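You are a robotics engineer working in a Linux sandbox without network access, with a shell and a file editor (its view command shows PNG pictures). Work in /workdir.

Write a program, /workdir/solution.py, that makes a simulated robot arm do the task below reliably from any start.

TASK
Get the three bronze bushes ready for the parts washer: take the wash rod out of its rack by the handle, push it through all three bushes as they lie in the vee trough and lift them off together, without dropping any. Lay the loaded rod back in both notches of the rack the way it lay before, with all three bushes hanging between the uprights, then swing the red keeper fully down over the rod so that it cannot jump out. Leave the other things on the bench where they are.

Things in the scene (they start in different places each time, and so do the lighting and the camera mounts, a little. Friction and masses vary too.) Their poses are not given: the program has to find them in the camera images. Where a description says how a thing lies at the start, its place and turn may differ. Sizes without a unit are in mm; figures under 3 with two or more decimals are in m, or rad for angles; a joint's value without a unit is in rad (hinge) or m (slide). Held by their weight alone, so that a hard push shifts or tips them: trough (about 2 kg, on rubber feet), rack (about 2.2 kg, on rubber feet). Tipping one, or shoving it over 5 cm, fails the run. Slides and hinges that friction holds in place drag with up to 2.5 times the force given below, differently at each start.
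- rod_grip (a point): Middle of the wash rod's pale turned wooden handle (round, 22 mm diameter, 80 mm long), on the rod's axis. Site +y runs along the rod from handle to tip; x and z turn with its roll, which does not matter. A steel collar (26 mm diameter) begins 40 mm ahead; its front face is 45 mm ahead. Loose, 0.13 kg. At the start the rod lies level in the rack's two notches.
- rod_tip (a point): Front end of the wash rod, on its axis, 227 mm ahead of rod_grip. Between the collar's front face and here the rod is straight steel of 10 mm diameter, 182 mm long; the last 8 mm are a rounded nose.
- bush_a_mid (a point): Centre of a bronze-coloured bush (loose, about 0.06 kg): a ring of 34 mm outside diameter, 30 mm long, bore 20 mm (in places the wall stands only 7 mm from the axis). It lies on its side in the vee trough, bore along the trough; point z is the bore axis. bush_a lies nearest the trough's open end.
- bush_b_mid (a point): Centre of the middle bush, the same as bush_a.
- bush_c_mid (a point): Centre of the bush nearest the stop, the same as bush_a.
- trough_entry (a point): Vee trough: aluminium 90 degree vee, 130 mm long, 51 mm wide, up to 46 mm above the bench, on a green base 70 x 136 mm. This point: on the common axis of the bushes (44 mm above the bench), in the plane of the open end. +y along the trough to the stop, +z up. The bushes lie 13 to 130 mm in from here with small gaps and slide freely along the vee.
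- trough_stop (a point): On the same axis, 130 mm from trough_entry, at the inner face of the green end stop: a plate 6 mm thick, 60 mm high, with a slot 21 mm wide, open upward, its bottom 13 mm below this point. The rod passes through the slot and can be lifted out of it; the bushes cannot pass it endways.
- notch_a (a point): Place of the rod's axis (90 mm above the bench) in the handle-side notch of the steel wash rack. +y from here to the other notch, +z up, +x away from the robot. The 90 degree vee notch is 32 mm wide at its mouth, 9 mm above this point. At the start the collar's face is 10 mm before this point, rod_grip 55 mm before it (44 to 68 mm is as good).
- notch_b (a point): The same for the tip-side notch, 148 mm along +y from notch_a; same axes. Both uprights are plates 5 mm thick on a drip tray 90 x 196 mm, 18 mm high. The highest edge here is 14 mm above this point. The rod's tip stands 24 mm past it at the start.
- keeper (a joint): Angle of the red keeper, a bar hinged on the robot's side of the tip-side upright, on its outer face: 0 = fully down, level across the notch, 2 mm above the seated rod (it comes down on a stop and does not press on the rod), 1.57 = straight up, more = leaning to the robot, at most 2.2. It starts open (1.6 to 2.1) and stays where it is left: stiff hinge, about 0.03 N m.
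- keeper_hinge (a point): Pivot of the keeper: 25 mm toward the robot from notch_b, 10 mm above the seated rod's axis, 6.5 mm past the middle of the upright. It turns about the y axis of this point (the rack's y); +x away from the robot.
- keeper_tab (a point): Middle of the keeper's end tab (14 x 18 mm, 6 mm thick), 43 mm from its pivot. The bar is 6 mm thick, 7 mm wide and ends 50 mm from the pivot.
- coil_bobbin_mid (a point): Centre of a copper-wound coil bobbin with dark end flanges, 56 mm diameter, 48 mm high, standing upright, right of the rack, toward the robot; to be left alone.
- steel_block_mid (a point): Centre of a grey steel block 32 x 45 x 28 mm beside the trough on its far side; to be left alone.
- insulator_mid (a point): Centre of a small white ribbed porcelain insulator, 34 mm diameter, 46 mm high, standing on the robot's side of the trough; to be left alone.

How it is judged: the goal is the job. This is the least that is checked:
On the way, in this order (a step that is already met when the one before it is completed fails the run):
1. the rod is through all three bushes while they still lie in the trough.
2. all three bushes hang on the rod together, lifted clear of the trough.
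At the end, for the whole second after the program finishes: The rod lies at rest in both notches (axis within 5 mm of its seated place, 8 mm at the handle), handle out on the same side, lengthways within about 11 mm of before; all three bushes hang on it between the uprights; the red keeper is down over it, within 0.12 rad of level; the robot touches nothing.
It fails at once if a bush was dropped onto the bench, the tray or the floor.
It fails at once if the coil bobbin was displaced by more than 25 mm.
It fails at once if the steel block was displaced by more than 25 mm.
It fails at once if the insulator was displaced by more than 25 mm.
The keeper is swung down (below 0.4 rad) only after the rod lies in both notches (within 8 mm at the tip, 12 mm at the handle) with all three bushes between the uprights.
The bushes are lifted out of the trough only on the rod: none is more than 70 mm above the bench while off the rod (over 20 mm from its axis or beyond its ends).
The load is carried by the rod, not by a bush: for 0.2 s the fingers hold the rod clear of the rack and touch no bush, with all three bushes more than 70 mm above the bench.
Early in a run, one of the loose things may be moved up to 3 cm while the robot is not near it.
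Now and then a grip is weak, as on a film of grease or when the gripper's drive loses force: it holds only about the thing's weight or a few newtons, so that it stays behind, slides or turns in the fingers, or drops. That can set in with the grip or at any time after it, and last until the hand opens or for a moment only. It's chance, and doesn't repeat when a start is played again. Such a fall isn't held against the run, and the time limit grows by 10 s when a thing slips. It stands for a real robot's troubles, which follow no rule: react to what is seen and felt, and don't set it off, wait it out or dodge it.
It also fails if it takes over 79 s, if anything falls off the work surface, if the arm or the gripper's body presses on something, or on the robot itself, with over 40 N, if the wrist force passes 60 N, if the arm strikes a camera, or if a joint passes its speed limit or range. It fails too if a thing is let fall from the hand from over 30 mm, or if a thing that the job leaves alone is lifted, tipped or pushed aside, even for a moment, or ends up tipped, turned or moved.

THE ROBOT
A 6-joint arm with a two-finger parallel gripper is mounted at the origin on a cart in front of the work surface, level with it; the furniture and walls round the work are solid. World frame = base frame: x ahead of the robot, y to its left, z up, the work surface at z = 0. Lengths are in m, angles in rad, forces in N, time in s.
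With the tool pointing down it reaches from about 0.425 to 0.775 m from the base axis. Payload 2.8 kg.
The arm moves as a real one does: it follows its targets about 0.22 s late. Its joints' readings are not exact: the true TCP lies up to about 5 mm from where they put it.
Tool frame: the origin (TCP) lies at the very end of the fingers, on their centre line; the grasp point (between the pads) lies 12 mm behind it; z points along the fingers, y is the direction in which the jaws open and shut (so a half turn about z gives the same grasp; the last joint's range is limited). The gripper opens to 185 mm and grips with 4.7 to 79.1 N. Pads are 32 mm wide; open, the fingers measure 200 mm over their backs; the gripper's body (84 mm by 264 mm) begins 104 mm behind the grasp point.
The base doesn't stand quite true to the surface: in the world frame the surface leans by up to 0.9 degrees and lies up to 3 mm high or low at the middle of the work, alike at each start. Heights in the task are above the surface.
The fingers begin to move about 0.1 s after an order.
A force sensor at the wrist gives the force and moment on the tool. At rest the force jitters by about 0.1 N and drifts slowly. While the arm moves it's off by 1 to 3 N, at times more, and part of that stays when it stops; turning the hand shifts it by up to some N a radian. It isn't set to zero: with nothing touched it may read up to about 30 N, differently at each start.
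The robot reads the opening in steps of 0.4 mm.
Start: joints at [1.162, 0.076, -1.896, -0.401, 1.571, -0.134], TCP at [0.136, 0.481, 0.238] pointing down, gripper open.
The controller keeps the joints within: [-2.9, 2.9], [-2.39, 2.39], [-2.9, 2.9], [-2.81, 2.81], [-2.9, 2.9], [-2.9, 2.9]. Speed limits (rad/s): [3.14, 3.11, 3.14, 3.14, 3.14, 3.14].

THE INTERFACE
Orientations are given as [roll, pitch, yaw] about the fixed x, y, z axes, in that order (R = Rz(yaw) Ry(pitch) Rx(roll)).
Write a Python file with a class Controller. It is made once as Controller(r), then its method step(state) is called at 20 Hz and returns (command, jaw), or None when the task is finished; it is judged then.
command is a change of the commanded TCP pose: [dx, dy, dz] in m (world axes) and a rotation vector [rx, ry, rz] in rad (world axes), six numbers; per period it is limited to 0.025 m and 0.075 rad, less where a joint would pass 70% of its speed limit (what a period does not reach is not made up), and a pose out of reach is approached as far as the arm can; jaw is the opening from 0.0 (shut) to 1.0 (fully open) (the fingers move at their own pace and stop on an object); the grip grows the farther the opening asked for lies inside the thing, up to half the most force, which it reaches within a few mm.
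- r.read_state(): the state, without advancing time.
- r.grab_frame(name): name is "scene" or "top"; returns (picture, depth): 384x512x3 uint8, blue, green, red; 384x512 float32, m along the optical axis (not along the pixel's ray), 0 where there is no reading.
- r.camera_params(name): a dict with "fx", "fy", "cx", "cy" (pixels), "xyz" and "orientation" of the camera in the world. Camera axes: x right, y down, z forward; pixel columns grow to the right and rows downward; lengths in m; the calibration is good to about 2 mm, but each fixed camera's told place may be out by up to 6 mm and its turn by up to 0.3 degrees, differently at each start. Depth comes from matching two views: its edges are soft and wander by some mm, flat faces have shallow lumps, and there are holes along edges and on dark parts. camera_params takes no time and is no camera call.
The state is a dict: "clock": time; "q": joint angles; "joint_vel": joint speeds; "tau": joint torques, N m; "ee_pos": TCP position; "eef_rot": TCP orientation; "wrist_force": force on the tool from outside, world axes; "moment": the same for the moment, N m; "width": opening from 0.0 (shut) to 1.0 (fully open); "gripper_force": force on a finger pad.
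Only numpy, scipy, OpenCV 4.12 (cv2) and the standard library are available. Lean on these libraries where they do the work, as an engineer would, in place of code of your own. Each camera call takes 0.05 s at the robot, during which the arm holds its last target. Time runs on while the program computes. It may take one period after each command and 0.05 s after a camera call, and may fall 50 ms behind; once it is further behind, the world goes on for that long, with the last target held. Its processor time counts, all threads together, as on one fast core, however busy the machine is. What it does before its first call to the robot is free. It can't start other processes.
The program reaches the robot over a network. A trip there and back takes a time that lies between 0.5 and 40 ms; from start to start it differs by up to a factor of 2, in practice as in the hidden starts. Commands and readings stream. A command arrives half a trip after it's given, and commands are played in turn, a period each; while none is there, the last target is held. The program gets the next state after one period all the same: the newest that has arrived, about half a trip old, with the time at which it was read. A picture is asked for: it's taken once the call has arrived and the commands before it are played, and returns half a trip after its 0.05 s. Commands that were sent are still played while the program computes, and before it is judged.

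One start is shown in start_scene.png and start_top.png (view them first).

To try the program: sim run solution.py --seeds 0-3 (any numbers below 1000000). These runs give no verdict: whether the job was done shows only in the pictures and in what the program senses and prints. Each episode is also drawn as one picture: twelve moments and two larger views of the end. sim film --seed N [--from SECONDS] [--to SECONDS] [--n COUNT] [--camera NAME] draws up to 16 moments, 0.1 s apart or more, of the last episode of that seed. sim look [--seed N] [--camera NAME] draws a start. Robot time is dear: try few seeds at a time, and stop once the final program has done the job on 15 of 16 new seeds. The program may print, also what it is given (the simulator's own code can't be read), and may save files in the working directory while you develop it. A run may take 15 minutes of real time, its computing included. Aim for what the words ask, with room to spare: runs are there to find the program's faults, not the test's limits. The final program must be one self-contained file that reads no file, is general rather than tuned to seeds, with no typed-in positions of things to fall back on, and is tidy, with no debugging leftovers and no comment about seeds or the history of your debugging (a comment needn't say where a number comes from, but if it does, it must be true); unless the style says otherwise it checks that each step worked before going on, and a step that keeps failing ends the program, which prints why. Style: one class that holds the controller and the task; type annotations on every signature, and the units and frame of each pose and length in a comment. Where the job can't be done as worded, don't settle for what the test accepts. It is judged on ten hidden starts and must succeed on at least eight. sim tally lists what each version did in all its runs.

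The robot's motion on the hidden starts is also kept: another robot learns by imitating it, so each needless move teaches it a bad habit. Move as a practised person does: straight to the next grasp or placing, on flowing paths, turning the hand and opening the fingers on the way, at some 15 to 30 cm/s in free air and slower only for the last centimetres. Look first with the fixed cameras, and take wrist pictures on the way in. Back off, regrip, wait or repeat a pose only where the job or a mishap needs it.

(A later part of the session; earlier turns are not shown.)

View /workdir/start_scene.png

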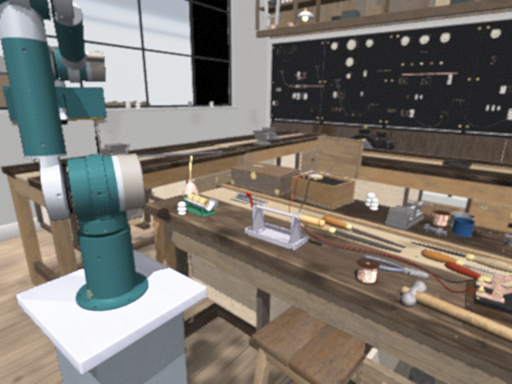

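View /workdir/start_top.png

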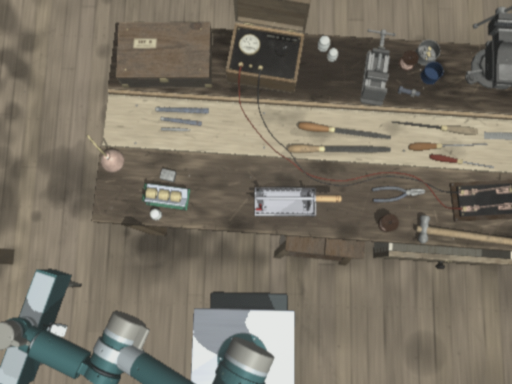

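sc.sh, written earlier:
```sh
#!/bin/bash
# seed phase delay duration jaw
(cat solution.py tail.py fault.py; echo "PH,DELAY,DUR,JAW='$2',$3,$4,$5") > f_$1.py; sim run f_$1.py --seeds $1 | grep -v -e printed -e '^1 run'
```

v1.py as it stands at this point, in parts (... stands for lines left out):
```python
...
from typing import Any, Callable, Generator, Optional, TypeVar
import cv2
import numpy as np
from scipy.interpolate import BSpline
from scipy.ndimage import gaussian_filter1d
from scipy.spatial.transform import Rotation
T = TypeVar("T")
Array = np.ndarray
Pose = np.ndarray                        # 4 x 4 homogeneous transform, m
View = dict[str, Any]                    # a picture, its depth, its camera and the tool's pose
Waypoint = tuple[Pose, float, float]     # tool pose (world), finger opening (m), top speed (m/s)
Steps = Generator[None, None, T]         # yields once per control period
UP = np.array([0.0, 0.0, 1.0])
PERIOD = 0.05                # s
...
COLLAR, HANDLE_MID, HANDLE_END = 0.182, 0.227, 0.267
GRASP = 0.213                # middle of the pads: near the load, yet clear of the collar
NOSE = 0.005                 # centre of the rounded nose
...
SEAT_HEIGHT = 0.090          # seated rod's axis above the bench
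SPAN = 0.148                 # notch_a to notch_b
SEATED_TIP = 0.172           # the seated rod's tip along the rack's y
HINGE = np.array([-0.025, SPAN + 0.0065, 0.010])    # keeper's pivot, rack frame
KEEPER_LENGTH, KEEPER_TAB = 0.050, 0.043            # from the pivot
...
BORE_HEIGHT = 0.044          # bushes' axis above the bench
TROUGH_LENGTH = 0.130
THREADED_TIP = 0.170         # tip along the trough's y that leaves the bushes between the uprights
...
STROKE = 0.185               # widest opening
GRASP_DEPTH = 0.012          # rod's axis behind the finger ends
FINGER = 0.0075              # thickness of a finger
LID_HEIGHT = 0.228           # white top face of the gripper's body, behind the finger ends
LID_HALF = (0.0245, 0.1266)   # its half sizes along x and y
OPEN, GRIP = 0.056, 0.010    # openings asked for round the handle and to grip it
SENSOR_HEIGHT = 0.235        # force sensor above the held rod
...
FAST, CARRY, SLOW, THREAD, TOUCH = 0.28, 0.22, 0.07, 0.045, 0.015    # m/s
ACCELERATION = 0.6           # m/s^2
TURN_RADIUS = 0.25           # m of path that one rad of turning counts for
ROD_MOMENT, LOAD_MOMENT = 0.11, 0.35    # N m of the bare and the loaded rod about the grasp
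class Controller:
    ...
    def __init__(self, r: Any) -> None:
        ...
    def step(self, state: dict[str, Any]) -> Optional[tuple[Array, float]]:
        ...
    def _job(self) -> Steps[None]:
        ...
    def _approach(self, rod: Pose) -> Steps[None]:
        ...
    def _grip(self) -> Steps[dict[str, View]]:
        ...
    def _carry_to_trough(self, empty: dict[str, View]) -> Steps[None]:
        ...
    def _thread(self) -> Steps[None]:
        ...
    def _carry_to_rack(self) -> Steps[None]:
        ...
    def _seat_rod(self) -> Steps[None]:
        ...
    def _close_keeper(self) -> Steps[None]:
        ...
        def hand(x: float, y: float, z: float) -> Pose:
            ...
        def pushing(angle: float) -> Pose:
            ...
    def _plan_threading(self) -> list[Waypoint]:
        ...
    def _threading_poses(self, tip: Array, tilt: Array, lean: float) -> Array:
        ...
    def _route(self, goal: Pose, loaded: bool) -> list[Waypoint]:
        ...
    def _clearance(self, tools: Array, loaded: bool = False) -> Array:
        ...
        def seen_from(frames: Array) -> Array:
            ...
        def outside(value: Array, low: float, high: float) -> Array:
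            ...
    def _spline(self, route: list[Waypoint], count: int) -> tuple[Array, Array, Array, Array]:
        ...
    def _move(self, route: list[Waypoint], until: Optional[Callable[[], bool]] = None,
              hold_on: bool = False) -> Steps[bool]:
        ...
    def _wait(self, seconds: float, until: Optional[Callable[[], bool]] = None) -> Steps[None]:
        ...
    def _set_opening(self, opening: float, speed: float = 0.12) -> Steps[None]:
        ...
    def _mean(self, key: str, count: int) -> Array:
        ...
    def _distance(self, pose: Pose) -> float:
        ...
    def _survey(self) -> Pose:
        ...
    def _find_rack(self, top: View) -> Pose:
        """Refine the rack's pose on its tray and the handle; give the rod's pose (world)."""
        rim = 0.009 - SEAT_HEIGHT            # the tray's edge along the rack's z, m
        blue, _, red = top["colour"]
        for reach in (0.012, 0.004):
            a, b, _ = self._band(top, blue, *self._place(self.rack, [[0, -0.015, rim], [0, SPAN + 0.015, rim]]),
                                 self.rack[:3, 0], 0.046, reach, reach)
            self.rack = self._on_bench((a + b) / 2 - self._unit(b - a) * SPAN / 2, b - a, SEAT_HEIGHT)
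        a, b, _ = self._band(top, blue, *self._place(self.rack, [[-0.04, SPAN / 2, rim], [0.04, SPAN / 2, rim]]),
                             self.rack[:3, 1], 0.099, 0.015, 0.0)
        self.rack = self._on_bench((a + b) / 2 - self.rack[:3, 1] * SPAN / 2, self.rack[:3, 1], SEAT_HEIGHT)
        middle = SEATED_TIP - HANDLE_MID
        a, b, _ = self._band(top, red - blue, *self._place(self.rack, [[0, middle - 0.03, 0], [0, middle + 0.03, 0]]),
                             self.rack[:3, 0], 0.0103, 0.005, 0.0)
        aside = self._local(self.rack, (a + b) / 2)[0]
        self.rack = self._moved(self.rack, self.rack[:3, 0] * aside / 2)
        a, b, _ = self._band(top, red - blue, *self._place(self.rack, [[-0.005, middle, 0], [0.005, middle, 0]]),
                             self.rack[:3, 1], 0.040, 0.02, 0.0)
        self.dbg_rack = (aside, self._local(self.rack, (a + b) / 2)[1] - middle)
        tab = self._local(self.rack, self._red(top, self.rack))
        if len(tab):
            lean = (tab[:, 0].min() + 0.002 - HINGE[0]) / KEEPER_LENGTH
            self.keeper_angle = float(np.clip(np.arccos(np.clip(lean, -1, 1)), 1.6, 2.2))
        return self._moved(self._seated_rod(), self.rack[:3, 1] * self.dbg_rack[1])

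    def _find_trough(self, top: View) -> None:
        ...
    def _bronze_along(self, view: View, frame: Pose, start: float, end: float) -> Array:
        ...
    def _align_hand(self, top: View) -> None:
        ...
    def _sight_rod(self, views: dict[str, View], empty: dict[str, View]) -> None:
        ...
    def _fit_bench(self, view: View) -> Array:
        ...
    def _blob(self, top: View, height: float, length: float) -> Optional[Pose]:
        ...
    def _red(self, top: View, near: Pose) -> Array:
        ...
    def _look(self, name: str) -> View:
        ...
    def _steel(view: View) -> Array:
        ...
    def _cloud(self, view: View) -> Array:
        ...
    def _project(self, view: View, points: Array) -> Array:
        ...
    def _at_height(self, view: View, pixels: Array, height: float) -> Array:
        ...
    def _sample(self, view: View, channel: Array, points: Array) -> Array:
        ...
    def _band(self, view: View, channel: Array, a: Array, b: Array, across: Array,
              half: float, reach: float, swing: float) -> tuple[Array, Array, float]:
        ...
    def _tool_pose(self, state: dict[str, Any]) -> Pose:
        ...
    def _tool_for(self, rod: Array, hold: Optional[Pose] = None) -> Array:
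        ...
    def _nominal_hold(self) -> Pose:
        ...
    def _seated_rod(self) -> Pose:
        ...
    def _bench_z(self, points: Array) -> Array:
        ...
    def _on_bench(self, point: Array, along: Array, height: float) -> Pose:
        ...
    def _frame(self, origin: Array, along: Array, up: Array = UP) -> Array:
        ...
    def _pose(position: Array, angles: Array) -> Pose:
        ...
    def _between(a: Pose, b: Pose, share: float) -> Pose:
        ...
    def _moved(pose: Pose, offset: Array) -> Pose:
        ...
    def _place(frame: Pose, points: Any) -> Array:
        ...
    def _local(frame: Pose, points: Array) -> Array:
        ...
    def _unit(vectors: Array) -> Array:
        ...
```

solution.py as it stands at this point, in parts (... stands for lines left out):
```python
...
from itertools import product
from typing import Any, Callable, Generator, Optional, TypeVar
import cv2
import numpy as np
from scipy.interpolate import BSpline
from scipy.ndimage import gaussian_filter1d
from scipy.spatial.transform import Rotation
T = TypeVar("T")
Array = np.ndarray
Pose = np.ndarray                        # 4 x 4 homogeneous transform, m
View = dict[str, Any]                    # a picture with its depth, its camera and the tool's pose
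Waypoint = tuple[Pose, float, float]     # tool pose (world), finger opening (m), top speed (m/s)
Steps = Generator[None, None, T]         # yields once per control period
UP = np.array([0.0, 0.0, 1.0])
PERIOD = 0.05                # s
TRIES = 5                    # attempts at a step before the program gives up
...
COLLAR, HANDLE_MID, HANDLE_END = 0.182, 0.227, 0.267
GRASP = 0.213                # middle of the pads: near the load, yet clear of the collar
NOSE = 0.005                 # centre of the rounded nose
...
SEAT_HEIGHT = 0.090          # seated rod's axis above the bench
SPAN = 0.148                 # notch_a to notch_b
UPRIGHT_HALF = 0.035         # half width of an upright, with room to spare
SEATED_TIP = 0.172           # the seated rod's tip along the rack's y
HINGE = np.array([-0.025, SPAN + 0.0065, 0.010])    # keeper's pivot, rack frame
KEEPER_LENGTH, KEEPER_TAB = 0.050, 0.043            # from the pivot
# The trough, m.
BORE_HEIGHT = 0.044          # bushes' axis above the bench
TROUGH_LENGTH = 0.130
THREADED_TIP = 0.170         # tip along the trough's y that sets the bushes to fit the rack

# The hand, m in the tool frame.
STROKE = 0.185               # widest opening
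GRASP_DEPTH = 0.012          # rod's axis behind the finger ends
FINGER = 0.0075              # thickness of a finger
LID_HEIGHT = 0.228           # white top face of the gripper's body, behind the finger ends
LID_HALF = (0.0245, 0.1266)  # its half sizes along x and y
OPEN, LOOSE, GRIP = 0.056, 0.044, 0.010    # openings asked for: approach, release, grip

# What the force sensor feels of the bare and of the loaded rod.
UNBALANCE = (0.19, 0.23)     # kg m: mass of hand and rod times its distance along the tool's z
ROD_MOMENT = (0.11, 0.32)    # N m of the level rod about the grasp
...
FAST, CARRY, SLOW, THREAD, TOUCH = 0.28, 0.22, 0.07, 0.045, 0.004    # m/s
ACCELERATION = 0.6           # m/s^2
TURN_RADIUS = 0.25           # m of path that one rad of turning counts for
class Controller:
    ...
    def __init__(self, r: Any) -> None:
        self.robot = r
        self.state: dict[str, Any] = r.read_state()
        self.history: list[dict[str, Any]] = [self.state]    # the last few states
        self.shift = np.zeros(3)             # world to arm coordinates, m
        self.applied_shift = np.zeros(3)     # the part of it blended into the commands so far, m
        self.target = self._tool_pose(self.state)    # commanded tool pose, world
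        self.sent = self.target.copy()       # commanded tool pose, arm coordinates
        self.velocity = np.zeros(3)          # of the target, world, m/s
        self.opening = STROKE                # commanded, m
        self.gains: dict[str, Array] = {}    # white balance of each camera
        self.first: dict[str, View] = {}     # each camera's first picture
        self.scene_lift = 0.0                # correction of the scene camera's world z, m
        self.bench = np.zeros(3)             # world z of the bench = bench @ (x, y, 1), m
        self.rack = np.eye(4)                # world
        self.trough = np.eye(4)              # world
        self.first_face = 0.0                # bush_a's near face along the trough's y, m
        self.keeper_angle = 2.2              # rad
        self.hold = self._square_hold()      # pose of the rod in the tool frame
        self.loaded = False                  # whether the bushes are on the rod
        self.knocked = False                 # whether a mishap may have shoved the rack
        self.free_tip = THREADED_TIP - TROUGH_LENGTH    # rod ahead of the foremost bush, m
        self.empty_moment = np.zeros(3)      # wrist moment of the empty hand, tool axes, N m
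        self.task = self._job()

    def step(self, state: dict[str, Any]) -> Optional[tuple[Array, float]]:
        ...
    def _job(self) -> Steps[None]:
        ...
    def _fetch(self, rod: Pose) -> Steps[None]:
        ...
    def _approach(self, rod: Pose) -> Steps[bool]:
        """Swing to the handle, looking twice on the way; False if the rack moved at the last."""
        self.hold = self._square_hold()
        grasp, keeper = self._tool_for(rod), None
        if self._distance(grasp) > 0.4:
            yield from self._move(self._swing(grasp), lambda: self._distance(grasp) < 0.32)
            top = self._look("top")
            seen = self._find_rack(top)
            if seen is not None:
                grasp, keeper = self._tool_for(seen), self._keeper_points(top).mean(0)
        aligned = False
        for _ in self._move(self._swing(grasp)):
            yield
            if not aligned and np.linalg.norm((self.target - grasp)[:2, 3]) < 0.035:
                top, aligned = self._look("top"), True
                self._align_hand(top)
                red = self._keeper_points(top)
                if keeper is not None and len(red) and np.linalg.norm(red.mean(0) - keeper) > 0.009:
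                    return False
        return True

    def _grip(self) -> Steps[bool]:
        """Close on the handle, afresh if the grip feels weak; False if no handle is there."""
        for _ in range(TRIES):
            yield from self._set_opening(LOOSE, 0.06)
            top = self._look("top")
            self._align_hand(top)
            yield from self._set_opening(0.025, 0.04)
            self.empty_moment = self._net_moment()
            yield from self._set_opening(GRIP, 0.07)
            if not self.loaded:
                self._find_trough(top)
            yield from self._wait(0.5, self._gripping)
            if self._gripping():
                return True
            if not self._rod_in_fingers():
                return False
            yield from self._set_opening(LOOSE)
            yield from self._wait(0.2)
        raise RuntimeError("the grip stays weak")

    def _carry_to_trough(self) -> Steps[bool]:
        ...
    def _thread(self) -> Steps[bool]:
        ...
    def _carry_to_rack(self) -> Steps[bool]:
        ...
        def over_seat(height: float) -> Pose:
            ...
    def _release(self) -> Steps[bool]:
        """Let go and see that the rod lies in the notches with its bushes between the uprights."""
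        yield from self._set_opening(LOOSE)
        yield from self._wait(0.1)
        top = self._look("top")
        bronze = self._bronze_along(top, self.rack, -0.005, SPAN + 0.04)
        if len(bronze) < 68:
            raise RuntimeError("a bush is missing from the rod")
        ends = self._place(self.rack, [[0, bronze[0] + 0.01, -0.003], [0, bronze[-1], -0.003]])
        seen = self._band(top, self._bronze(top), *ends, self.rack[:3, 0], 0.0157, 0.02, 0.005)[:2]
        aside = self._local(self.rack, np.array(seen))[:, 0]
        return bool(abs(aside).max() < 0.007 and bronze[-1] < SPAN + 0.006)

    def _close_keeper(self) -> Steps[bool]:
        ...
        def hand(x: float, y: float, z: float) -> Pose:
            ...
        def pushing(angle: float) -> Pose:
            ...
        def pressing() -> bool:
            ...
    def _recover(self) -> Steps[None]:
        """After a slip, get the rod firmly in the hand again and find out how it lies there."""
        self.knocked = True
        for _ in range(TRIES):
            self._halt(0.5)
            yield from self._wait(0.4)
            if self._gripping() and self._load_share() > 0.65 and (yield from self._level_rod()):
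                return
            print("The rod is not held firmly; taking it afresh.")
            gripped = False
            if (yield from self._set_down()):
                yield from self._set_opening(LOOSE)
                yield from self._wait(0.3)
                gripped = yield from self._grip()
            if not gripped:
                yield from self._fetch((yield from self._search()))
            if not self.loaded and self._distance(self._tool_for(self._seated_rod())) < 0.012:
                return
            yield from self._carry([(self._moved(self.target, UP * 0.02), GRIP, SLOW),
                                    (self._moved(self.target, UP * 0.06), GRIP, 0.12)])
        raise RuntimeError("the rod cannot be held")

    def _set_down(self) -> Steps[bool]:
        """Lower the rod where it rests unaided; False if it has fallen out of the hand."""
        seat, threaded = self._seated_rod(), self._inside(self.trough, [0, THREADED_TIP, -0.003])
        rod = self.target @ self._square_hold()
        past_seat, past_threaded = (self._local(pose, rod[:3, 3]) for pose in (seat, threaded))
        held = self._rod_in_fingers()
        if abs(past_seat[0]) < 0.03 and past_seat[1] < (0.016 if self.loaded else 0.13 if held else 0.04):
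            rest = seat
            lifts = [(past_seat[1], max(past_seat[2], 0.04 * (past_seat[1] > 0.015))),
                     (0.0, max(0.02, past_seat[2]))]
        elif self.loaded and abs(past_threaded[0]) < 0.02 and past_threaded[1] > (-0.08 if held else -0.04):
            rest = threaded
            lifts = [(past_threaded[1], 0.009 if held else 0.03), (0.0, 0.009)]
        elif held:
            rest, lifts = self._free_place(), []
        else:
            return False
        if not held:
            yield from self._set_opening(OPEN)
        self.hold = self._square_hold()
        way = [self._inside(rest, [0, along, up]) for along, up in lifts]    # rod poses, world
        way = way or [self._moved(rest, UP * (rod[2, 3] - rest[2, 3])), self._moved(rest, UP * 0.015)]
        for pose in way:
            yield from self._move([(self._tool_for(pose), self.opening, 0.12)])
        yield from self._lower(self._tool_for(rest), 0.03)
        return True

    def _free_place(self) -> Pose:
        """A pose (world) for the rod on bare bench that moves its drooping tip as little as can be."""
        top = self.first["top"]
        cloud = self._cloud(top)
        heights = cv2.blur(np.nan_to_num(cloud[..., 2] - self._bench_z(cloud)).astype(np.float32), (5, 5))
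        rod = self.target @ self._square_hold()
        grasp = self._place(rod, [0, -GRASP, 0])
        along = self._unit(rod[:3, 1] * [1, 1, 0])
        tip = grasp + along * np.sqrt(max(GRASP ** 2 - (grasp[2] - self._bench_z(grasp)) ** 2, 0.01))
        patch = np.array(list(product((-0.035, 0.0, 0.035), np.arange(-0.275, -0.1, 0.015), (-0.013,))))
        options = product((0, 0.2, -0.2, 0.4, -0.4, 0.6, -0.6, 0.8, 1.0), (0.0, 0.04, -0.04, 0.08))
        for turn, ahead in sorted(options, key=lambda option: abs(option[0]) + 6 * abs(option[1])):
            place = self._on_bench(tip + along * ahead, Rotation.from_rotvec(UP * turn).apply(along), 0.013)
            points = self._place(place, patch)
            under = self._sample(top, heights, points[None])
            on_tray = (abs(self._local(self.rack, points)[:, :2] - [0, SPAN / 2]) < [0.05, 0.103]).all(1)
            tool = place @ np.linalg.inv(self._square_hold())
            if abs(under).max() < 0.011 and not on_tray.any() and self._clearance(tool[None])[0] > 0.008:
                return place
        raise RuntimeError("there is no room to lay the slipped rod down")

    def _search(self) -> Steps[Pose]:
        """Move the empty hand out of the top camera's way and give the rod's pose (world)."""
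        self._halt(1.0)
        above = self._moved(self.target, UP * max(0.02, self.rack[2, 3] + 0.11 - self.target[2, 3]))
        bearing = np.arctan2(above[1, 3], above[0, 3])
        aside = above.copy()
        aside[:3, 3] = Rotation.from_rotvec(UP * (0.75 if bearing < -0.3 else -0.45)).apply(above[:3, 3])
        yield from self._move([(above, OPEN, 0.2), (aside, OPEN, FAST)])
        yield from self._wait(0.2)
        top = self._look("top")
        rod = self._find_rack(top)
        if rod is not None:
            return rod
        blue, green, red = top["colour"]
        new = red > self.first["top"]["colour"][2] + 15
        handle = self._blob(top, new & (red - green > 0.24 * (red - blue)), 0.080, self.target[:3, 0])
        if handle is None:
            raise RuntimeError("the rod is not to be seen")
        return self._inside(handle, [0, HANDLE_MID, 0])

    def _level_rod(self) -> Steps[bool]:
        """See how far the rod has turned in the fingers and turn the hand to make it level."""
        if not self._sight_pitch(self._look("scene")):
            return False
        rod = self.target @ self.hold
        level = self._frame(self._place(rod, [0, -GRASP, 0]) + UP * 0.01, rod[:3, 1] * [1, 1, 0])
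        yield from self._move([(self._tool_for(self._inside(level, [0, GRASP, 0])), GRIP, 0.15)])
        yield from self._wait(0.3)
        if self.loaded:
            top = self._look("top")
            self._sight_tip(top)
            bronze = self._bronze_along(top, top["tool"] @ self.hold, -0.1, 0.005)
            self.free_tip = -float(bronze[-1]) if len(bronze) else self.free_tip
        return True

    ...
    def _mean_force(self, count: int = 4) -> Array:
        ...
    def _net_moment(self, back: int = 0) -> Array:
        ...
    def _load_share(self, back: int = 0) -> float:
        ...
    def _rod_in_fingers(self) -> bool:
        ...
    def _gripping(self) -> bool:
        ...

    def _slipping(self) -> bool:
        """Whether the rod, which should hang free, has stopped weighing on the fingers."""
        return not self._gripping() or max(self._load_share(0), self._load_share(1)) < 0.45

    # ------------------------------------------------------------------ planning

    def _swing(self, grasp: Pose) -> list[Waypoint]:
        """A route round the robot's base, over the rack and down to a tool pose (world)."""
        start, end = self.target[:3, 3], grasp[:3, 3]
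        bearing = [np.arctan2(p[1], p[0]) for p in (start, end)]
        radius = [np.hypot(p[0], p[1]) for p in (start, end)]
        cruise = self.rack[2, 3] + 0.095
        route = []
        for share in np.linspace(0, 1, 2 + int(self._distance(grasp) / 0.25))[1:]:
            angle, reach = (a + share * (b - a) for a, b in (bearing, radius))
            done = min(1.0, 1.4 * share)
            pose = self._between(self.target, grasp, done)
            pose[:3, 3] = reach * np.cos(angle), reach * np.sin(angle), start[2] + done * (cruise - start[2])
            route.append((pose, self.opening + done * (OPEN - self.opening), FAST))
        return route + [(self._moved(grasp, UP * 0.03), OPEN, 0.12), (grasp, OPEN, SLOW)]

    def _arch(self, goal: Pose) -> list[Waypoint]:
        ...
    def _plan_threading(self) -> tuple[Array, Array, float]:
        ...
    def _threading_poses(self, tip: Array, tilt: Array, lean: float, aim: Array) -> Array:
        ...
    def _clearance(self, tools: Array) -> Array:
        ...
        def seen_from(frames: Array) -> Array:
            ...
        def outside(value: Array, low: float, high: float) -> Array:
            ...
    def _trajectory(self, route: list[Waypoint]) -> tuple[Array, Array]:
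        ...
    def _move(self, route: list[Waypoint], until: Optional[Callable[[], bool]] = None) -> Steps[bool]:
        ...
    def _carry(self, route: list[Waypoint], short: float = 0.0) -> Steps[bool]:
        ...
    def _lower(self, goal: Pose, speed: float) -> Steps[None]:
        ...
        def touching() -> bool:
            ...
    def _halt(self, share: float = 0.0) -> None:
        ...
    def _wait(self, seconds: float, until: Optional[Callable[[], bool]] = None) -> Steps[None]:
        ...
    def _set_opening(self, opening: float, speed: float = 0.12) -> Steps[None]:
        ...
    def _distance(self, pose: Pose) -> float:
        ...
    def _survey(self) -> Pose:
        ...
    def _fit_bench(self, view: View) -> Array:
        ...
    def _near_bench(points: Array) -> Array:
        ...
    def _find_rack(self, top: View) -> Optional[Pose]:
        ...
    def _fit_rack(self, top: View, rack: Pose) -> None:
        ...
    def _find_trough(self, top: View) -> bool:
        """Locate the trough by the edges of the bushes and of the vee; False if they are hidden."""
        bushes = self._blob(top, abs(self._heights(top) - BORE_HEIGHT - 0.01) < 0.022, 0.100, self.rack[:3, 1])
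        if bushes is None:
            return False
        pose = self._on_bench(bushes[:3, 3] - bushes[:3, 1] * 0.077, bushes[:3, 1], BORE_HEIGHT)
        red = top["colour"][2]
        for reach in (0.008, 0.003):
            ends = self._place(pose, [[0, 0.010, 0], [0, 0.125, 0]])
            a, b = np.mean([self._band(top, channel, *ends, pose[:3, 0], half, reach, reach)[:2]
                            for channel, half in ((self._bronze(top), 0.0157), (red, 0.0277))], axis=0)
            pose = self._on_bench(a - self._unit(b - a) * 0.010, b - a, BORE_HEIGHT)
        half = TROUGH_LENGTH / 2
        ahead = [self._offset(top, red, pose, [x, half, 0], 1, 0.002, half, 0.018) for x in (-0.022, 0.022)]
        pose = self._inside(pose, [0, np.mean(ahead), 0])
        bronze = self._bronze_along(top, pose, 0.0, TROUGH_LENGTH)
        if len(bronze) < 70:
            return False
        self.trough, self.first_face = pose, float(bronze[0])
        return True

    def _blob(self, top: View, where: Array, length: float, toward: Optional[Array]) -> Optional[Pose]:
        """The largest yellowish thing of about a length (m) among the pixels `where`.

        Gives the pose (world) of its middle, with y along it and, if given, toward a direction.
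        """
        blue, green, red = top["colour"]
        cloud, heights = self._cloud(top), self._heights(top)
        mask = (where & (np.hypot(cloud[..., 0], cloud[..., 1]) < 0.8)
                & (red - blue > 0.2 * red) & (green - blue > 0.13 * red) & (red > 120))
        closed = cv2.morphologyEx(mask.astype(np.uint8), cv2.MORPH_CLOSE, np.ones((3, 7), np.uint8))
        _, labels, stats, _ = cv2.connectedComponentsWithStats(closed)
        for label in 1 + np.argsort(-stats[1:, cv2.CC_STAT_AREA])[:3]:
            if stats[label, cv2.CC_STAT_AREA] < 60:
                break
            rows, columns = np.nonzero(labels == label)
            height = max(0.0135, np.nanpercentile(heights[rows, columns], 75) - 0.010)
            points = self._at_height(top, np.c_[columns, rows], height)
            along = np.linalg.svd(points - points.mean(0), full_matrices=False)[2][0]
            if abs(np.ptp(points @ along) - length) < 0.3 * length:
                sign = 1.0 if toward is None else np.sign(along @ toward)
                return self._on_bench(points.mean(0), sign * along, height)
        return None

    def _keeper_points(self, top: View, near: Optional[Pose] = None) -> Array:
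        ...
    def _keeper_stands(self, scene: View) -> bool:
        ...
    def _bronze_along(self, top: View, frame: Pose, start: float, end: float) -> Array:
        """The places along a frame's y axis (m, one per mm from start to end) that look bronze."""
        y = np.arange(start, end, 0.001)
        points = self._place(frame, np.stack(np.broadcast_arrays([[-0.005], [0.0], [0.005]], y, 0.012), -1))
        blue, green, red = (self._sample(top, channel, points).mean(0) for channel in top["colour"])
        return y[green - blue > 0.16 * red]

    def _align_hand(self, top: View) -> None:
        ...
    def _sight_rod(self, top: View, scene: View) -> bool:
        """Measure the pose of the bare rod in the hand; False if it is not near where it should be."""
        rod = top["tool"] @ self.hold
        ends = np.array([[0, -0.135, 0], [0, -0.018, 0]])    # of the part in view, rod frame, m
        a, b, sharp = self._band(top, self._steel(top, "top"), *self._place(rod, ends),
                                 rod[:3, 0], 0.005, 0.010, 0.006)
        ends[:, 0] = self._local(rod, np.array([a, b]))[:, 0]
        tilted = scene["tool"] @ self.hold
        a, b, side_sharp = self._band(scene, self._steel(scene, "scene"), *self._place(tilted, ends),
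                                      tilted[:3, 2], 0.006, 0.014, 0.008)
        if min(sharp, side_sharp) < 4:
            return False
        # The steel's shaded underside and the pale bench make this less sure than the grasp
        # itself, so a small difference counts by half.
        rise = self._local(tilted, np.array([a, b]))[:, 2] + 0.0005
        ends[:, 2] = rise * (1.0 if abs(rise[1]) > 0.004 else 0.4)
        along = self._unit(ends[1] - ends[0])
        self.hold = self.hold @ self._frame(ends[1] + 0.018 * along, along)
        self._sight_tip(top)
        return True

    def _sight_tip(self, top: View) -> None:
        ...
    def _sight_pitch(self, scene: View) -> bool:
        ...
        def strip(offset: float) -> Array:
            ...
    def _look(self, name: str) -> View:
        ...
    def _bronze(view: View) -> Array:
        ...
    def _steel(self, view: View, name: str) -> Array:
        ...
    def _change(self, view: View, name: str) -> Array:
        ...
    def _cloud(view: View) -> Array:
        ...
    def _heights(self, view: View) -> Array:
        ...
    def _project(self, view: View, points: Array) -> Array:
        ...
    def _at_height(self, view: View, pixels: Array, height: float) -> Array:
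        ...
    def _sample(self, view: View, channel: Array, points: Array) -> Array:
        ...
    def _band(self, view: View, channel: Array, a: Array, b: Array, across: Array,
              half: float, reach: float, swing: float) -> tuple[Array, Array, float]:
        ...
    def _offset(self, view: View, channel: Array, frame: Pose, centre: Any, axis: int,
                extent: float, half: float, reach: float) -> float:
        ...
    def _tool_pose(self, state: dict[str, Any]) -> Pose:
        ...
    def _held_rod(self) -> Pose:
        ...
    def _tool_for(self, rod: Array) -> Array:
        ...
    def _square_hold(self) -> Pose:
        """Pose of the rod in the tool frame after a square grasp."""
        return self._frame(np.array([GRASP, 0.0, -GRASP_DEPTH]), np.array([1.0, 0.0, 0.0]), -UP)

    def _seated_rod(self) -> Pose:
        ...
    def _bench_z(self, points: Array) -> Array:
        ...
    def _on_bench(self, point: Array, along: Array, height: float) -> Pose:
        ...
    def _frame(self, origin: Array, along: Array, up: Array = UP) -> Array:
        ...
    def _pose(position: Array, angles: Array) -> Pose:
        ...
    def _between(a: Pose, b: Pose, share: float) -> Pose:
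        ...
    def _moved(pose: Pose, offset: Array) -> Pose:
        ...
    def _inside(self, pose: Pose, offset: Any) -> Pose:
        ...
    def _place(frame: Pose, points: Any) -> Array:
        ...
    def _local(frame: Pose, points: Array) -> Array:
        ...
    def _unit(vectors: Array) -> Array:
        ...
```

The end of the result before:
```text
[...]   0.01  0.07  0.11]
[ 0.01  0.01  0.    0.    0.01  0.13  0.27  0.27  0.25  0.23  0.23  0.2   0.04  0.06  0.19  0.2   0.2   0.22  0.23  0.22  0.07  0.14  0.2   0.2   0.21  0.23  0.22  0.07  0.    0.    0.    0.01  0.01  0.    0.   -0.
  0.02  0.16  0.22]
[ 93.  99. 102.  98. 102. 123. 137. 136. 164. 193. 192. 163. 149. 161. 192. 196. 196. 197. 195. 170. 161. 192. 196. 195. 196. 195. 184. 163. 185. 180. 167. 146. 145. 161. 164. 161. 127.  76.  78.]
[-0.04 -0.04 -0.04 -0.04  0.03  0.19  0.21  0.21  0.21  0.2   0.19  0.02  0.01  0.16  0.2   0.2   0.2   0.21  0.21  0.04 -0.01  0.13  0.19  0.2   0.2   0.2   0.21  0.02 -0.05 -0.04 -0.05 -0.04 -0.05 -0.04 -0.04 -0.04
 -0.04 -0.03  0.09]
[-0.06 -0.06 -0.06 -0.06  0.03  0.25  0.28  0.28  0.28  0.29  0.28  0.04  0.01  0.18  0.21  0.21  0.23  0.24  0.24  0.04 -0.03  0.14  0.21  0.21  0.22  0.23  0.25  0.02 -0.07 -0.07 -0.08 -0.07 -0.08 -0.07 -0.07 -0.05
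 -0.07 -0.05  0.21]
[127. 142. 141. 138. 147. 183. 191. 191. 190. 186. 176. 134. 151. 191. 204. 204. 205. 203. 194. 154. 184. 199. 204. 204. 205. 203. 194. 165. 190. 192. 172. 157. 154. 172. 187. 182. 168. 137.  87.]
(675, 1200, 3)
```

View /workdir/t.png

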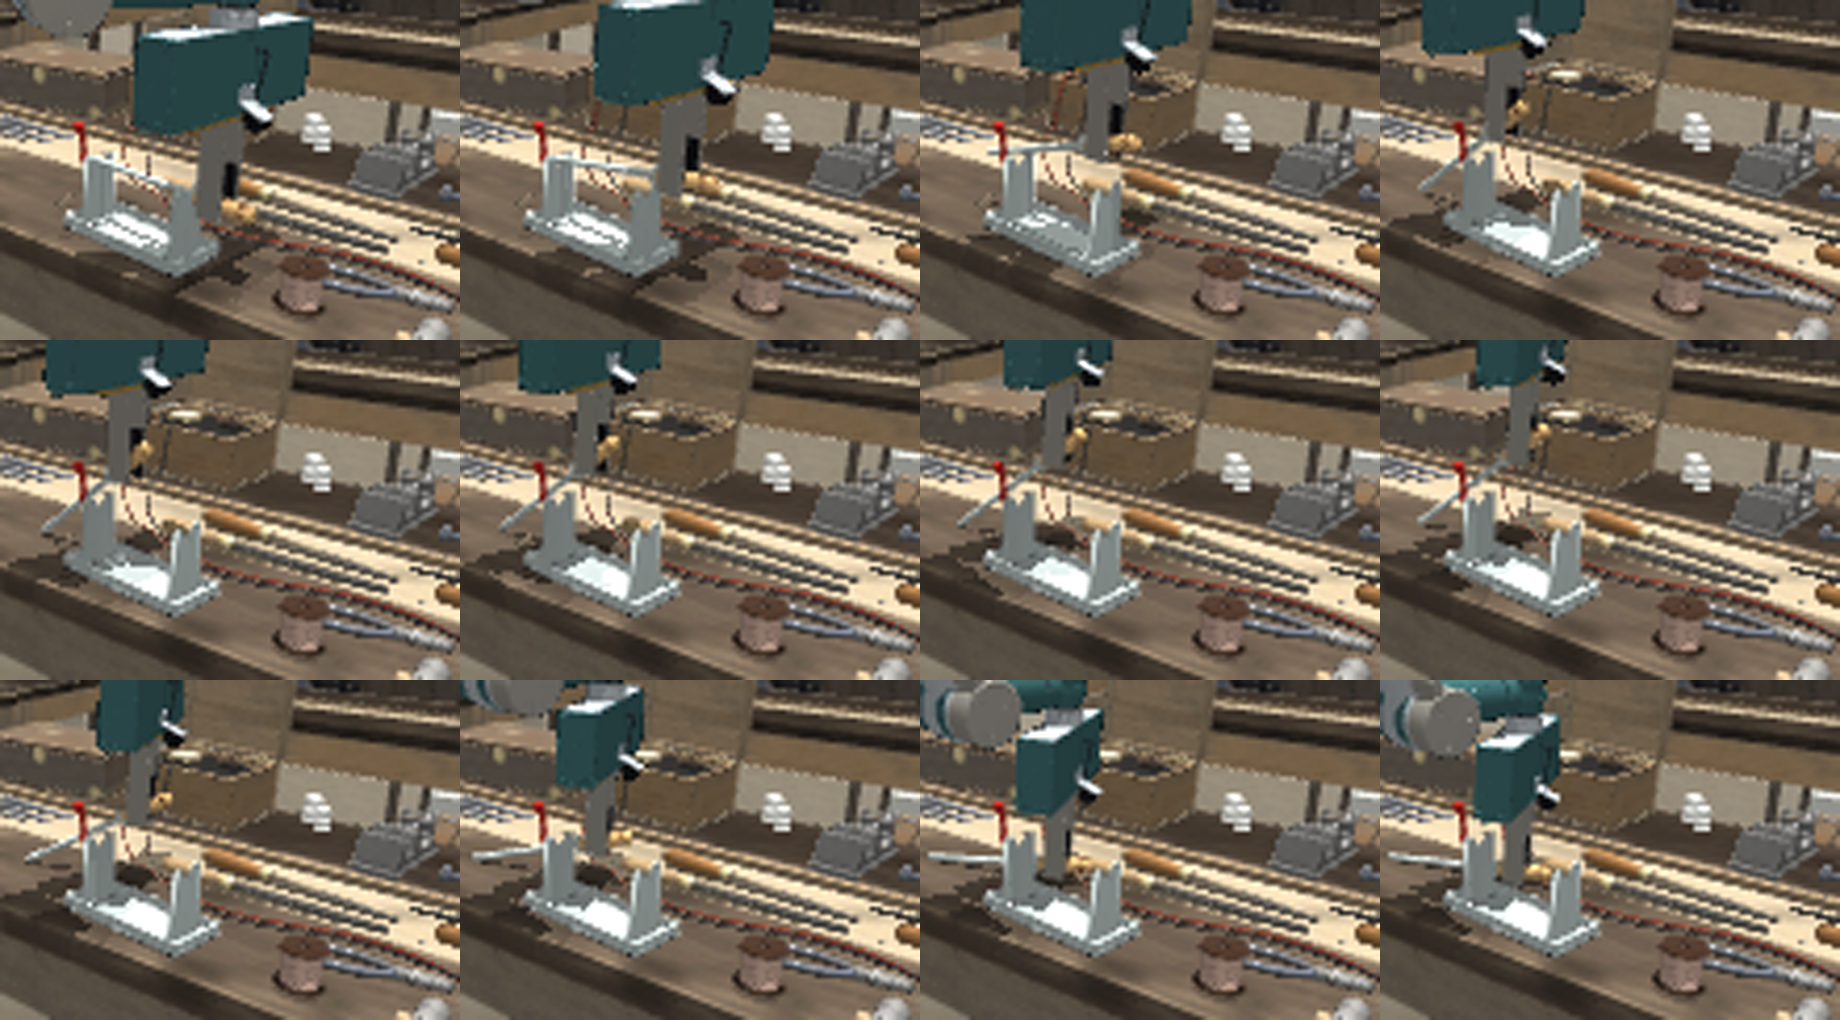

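```bash
cd /workdir; f=$(sim film --seed 13 --from 10.6 --to 10.93 --n 2 --camera top | awk '{print $2}'); g=$(sim film --seed 13 --from 10.6 --to 10.93 --n 2 --camera scene | awk '{print $2}'); python3 - <<E
import cv2,numpy as np
a=cv2.imread('$f');b=cv2.imread('$g');print(a.shape)
f=lambda x:cv2.resize(np.clip(x*1.6,0,255).astype('u1'),None,fx=5,fy=5,interpolation=cv2.INTER_CUBIC)
cv2.imwrite('t.png',np.hstack([f(a[130:300,860:1040]),f(b[150:320,860:1040])]))
E
python3 - <<'E'
import cv2,numpy as np
o=[]
for s in range(6,54):
    f=cv2.imread(f'lk/{s}.png').astype('f4');f=f/np.median(f[170:215,150:400].reshape(-1,3),0)*[76,88,100];B,G,R=np.moveaxis(f,-1,0);r=[]
    for v0,v1,u0,u1 in((160,240,90,230),(160,240,300,405)):
        m=np.zeros(B.shape,'u1');m[v0:v1,u0:u1]=((R-B>.15*R)&(R>140)&(G-B>.1*R))[v0:v1,u0:u1]
        n,l,st,c=cv2.connectedComponentsWithStats(cv2.morphologyEx(m,cv2.MORPH_CLOSE,np.ones((3,5))));k=1+np.argmax(st[1:,4]*(st[1:,2]<45)*(st[1:,3]>5));w=(l==k)&(m>0)
        r+=[np.median(x[w]) for x in((R-B)/R,(G-B)/R,(R-G)/(R-B+1e-6),R)]
    o.append(r)
np.set_printoptions(precision=2,suppress=True);print(np.percentile(o,[0,5,50,95,100],axis=0))
E
```

View /workdir/t.png

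```text
(450, 1200, 3)
[[  0.24   0.19   0.2  182.14   0.33   0.19   0.28 177.89]
 [  0.25   0.2    0.24 183.77   0.35   0.2    0.35 183.31]
 [  0.28   0.2    0.29 192.67   0.39   0.22   0.44 194.71]
 [  0.3    0.21   0.32 198.29   0.41   0.24   0.48 208.59]
 [  0.3    0.21   0.34 203.37   0.41   0.25   0.5  214.36]]
```

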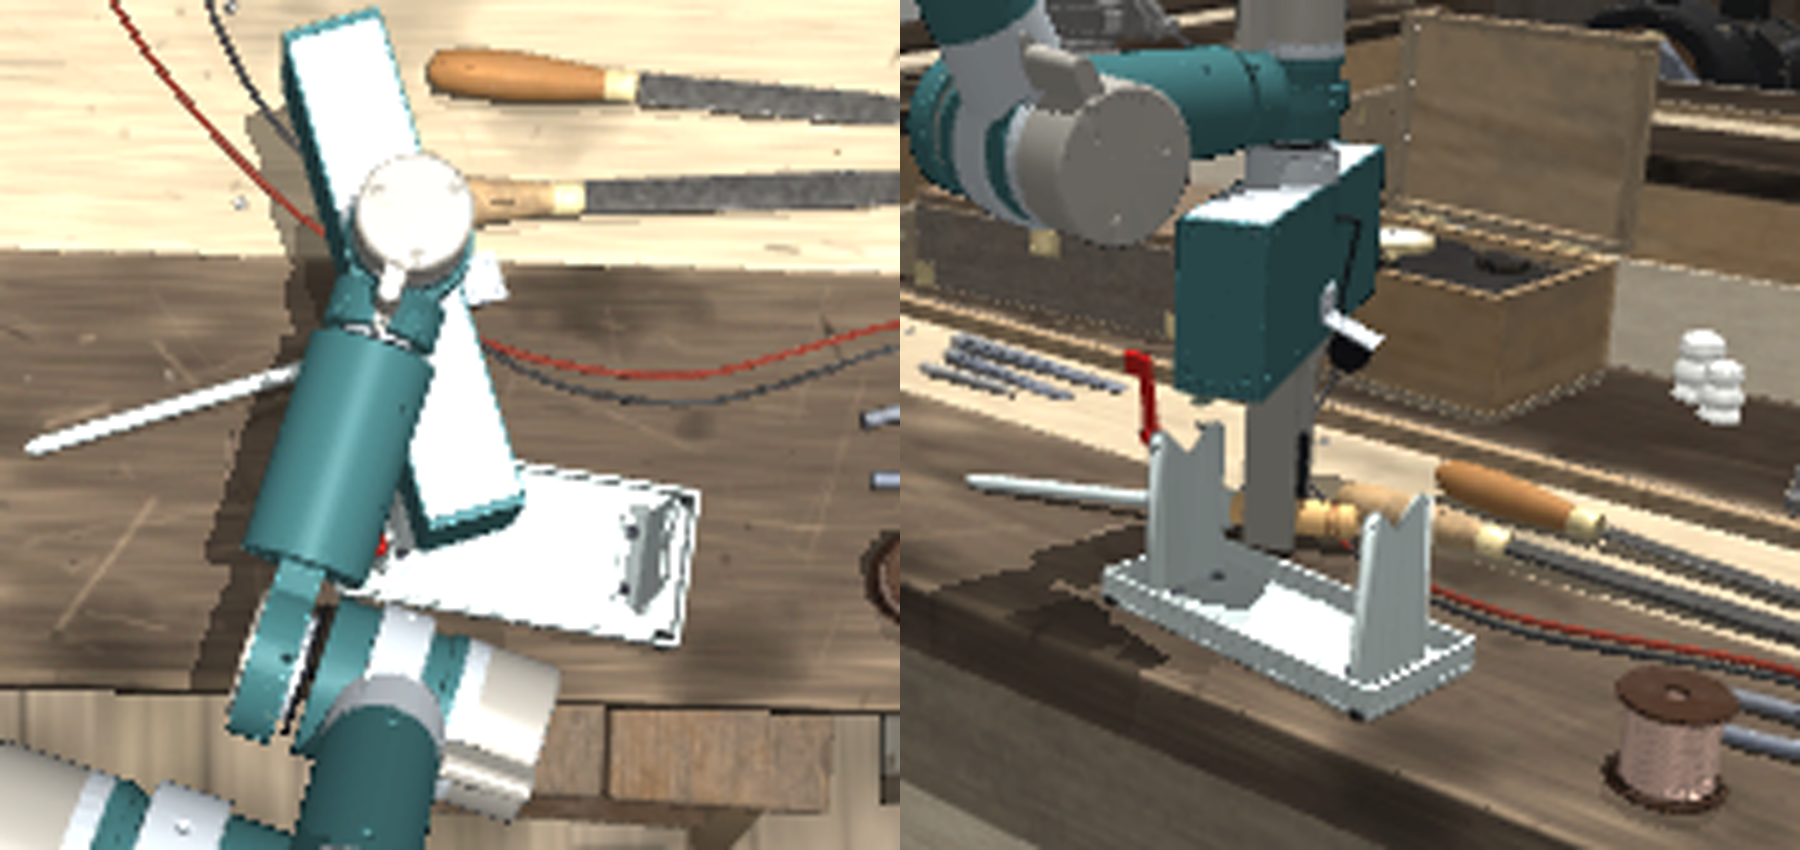

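```bash
cd /workdir; python3 - <<'E'
s=open('solution.py').read()
def rep(a,b):
    global s
    assert s.count(a)==1,a
    s=s.replace(a,b)
rep("        self.hold = self._square_hold()      # pose of the rod in the tool frame\n","        self.depth = GRASP_DEPTH             # rod's axis behind the finger ends, m\n        self.hold = self._square_hold()      # pose of the rod in the tool frame\n        self.slips = 0                       # since the fingers last closed\n")
rep("GRASP_DEPTH = 0.012          # rod's axis behind the finger ends","GRASP_DEPTH = 0.012          # rod's axis behind the finger ends, where the bench leaves room")
rep("np.array([GRASP, 0.0, -GRASP_DEPTH])","np.array([GRASP, 0.0, -self.depth])")
rep('''        self.hold = self._square_hold()
        grasp, keeper = self._tool_for(rod), None''','''        self._plan_hold(rod)
        grasp, keeper = self._tool_for(rod), None''')
rep('''            if self._gripping():
                return True''','''            if self._gripping():
                self.slips = 0
                return True''')
rep('''            yield from self._wait(0.4)
            if self._gripping() and self._load_share() > 0.65 and (yield from self._level_rod()):
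                return
''','''            yield from self._wait(0.5)
            firm = self._gripping() and min(self._load_share(back) for back in range(4)) > 0.65
            self.slips += 1
            if firm and self.slips == 1 and (yield from self._level_rod()):
                return
''')
rep("self.slips = 0                       # since the fingers last closed","self.slips = 0                       # stops to check the grip since the fingers closed")
a=s.index("    def _set_down");b=s.index("    def _free_place")
s=s[:a]+'''    def _set_down(self) -> Steps[bool]:
        """Lower the rod to where it rests unaided; False if it has fallen out of the hand."""
        def offset(rest: Pose) -> Array:
            """The hand's place (m, in the rod's axes) relative to holding the rod at a pose (world)."""
            return (self.target - rest @ np.linalg.inv(self._square_hold()))[:3, 3] @ rest[:3, :3]

        seat, threaded = self._seated_rod(), self._inside(self.trough, [0, THREADED_TIP, -0.003])
        (seat_x, seat_y, seat_z), (trough_x, trough_y, _) = offset(seat), offset(threaded)
        held = self._rod_in_fingers()
        if abs(seat_x) < 0.03 and seat_y < (0.016 if self.loaded else 0.13 if held else 0.04):
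            rest, way = seat, [(seat_y, max(seat_z, 0.04)), (0.0, max(seat_z, 0.04))] * (abs(seat_y) > 0.008).item()
            way.append((0.0, 0.012))
        elif self.loaded and abs(trough_x) < 0.02 and trough_y > (-0.08 if held else -0.04):
            rest, way = threaded, [(trough_y, 0.009 if held else 0.03), (0.0, 0.009)]
        elif held:
            rest = self._free_place()
            way = [(0.0, offset(rest)[2]), (0.0, 0.015)]
        else:
            return False
        if not held:
            yield from self._set_opening(OPEN)
        self._plan_hold(rest)
        for along, up in way:                # m from the resting pose, in the rod's axes
            yield from self._move([(self._tool_for(self._inside(rest, [0, along, up])), self.opening, 0.12)])
        yield from self._lower(self._tool_for(rest), 0.02)
        return True

'''+s[b:]
rep('''            rest, way = seat, [(seat_y, max(seat_z, 0.04)), (0.0, max(seat_z, 0.04))] * (abs(seat_y) > 0.008).item()
            way.append((0.0, 0.012))
''','''            back = [(seat_y, max(seat_z, 0.04)), (0.0, max(seat_z, 0.04))] if abs(seat_y) > 0.008 else []
            rest, way = seat, back + [(0.0, 0.012)]
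''')
rep('''        rod = self.target @ self._square_hold()
        grasp = self._place(rod, [0, -GRASP, 0])
        along = self._unit(rod[:3, 1] * [1, 1, 0])
''','''        grasp = self._place(self.target, -UP * self.depth)
        along = self._unit(self.target[:3, 0] * [1, 1, 0])
''')
rep('''    def _swing(self''','''    def _plan_hold(self, rod: Pose) -> None:
        """Choose a square grasp of the rod at a pose (world) that keeps the fingers off the bench."""
        height = rod[2, 3] - self._bench_z(rod[:3, 3])
        self.depth = float(np.clip(height - 0.007, 0.006, GRASP_DEPTH))
        self.hold = self._square_hold()

    def _swing(self''')
rep("self._load_share(1)) < 0.45","self._load_share(1)) < 0.55")
rep("(1.0 if abs(rise[1]) > 0.004 else 0.4)","(1.0 if self.knocked or abs(rise[1]) > 0.004 else 0.5)")
rep("self.knocked = False                 # whether a mishap may have shoved the rack","self.knocked = False                 # whether a mishap may have shifted things")
rep("return y[green - blue > 0.16 * red]","return y[(red + green) / 2 - blue > 0.11 * red]")
rep('''        bronze = self._bronze_along(top, self.rack, -0.005, SPAN + 0.04)
        if len(bronze) < 68:
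''','''        bronze = self._bronze_along(top, self.rack, 0.0, SPAN + 0.015)
        line = self._place(self.rack, np.arange(0.012, SPAN, 0.001)[None, :, None] * [0, 1, 0])
        hidden = np.sum(self._sample(top, self._heights(top).astype(np.float32), line) > 0.15)
        if len(bronze) < 30 or len(bronze) + hidden < 74:    # mm of bronze; three bushes make 90
''')
rep("self._bronze_along(top, top[\"tool\"] @ self.hold, -0.1, 0.005)","self._bronze_along(top, top[\"tool\"] @ self.hold, -0.1, -0.002)")
rep("& (red - blue > 0.2 * red) & (green - blue > 0.13 * red) & (red > 120))","& (red - blue > 0.15 * red) & (green - blue > 0.11 * red) & (red > 110))")
rep('''        bushes = self._blob(top, abs(self._heights(top) - BORE_HEIGHT - 0.01) < 0.022, 0.100, self.rack[:3, 1])
''','''        _, green, red = top["colour"]
        heights = self._heights(top)
        by_base = cv2.dilate(((green > 1.2 * red) & (heights < 0.07)).astype(np.uint8), np.ones((41, 41), np.uint8))
        where = (by_base > 0) & (abs(heights - BORE_HEIGHT - 0.01) < 0.022)
        bushes = self._blob(top, where, 0.100, self.rack[:3, 1])
''')
rep('''        red = top["colour"][2]
        for reach in (0.008, 0.003):''','''        for reach in (0.008, 0.003):''')
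rep('''        blue, green, red = top["colour"]
        new = red >''','''        blue, _, red = top["colour"]
        new = red >''')
rep("new & (red - green > 0.24 * (red - blue))","new & (red - blue > 0.3 * red)")
open('solution.py','w').write(s)
E
cat > a11.py <<'E'
import pickle,glob,numpy as np,solution as S
np.set_printoptions(precision=1,suppress=True,linewidth=200,sign=' ')
class R:
    def read_state(s):return dict(ee_pos=np.zeros(3),eef_rot=np.zeros(3))
for f in sorted(glob.glob('r/*')):
    D=pickle.load(open(f,'rb'));c=S.Controller(R());V=D['V'];it=iter(V)
    c._look=lambda n:next(it);rod=c._survey();o=[c._find_trough(v) for v in V if v['name']=='top' and ('grip' in v['ph'] or 'trough' in v['ph'])]
    rel=[v for v in V if 'release' in v['ph']];r=None
    if rel:
        top=rel[0];b=c._bronze_along(top,c.rack,0,.163);line=c._place(c.rack,np.arange(.012,S.SPAN,.001)[None,:,None]*[0,1,0]);r=(len(b),int(np.sum(c._sample(top,c._heights(top).astype('f4'),line)>.15)),b[[0,-1]]*1e3)
    print(f[2:5],(c.trough-D['trough'])[:3,3]*1e3,round(c.first_face*1e3),len(c._bronze_along(V[0],c.trough,0,.13)),o,r)
E
OPENBLAS_NUM_THREADS=1 python3 a11.py && ./sc.sh 13 carry_to_trough 0.0 99 21.9
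```

```text
000 [-0.  -0.1  0.2] 13 113 [True, True] None
001 [-0.2  0.1  0.2] 13 117 [True, True] None
002 [-0.4  0.1 -0.2] 16 113 [True, True] None
003 [-0.1  0.1 -0.1] 13 105 [True, True] None
004 [-0.   0.  -0.2] 16 107 [True, True] None
005 [-0.3 -0.   0. ] 14 110 [True] None
006 [-0.3  0.   0. ] 14 109 [True] None
007 [-0.4  0.1  0. ] 13 117 [True] None
008 [-0.5 -0.   0. ] 12 104 [True] None
009 [ 0.7 -0.  -0. ] 13 110 [True] None
010 [-0.2 -0.1  0. ] 13 108 [True] None
011 [-0.  0. -0.] 12 102 [True, True] (90, 0, array([  44.,  133.]))
012 [ 0.4  0.  -0. ] 12 102 [True, True] (91, 0, array([  40.,  130.]))
013 [ 0. -0.  0.] 13 105 [True, True] (92, 0, array([  41.,  132.]))
014 [-0.  0. -0.] 13 110 [True, True] (98, 0, array([  19.,  131.]))
015 [-0.1  0.1 -0. ] 14 111 [True, True] (95, 0, array([  22.,  126.]))
016 [-0.  0. -0.] 13 108 [True, True] (92, 0, array([  17.,  128.]))
017 [-0.1 -0.   0. ] 10 111 [True, True] (94, 0, array([  15.,  126.]))
018 [-0.1  0.   0. ] 14 116 [True, True] (97, 0, array([  22.,  132.]))
019 [-0.2  0.  -0. ] 10 115 [True, True] (94, 0, array([  18.,  125.]))
020 [-0.  -0.1  0. ] 13 113 [True, True] (91, 0, array([  21.,  128.]))
seed 13: ran (27.58 s, 0.12 s of it while the program computed)
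  peaks (forces smoothed over 0.04 s; joint_speed as a share of its limit): {'wrist_N': 27.8, 'joint_speed': 0.19}
    FAULT 6.1083 [ -3.3 -42.9 -11.7]
    RECOVER t=6.61 loaded False w 21.9 g 39.0 share -0.24
    The rod is not held firmly; taking it afresh.
    Done: the loaded rod is racked and the keeper is down.
    shift [-2.8 -0.2 -0.4] rod [ 2.2 -0.  -1.8] gap 404 tilt 0/0 [] F ('grip', 4.5) ('thread', 0.9) ('carry_', 3.2) ('keeper', 28.4)
    /workdir/r/021_28.pkl
seed 13 drawn, picture: /workdir/pics/film_31_13.png
```

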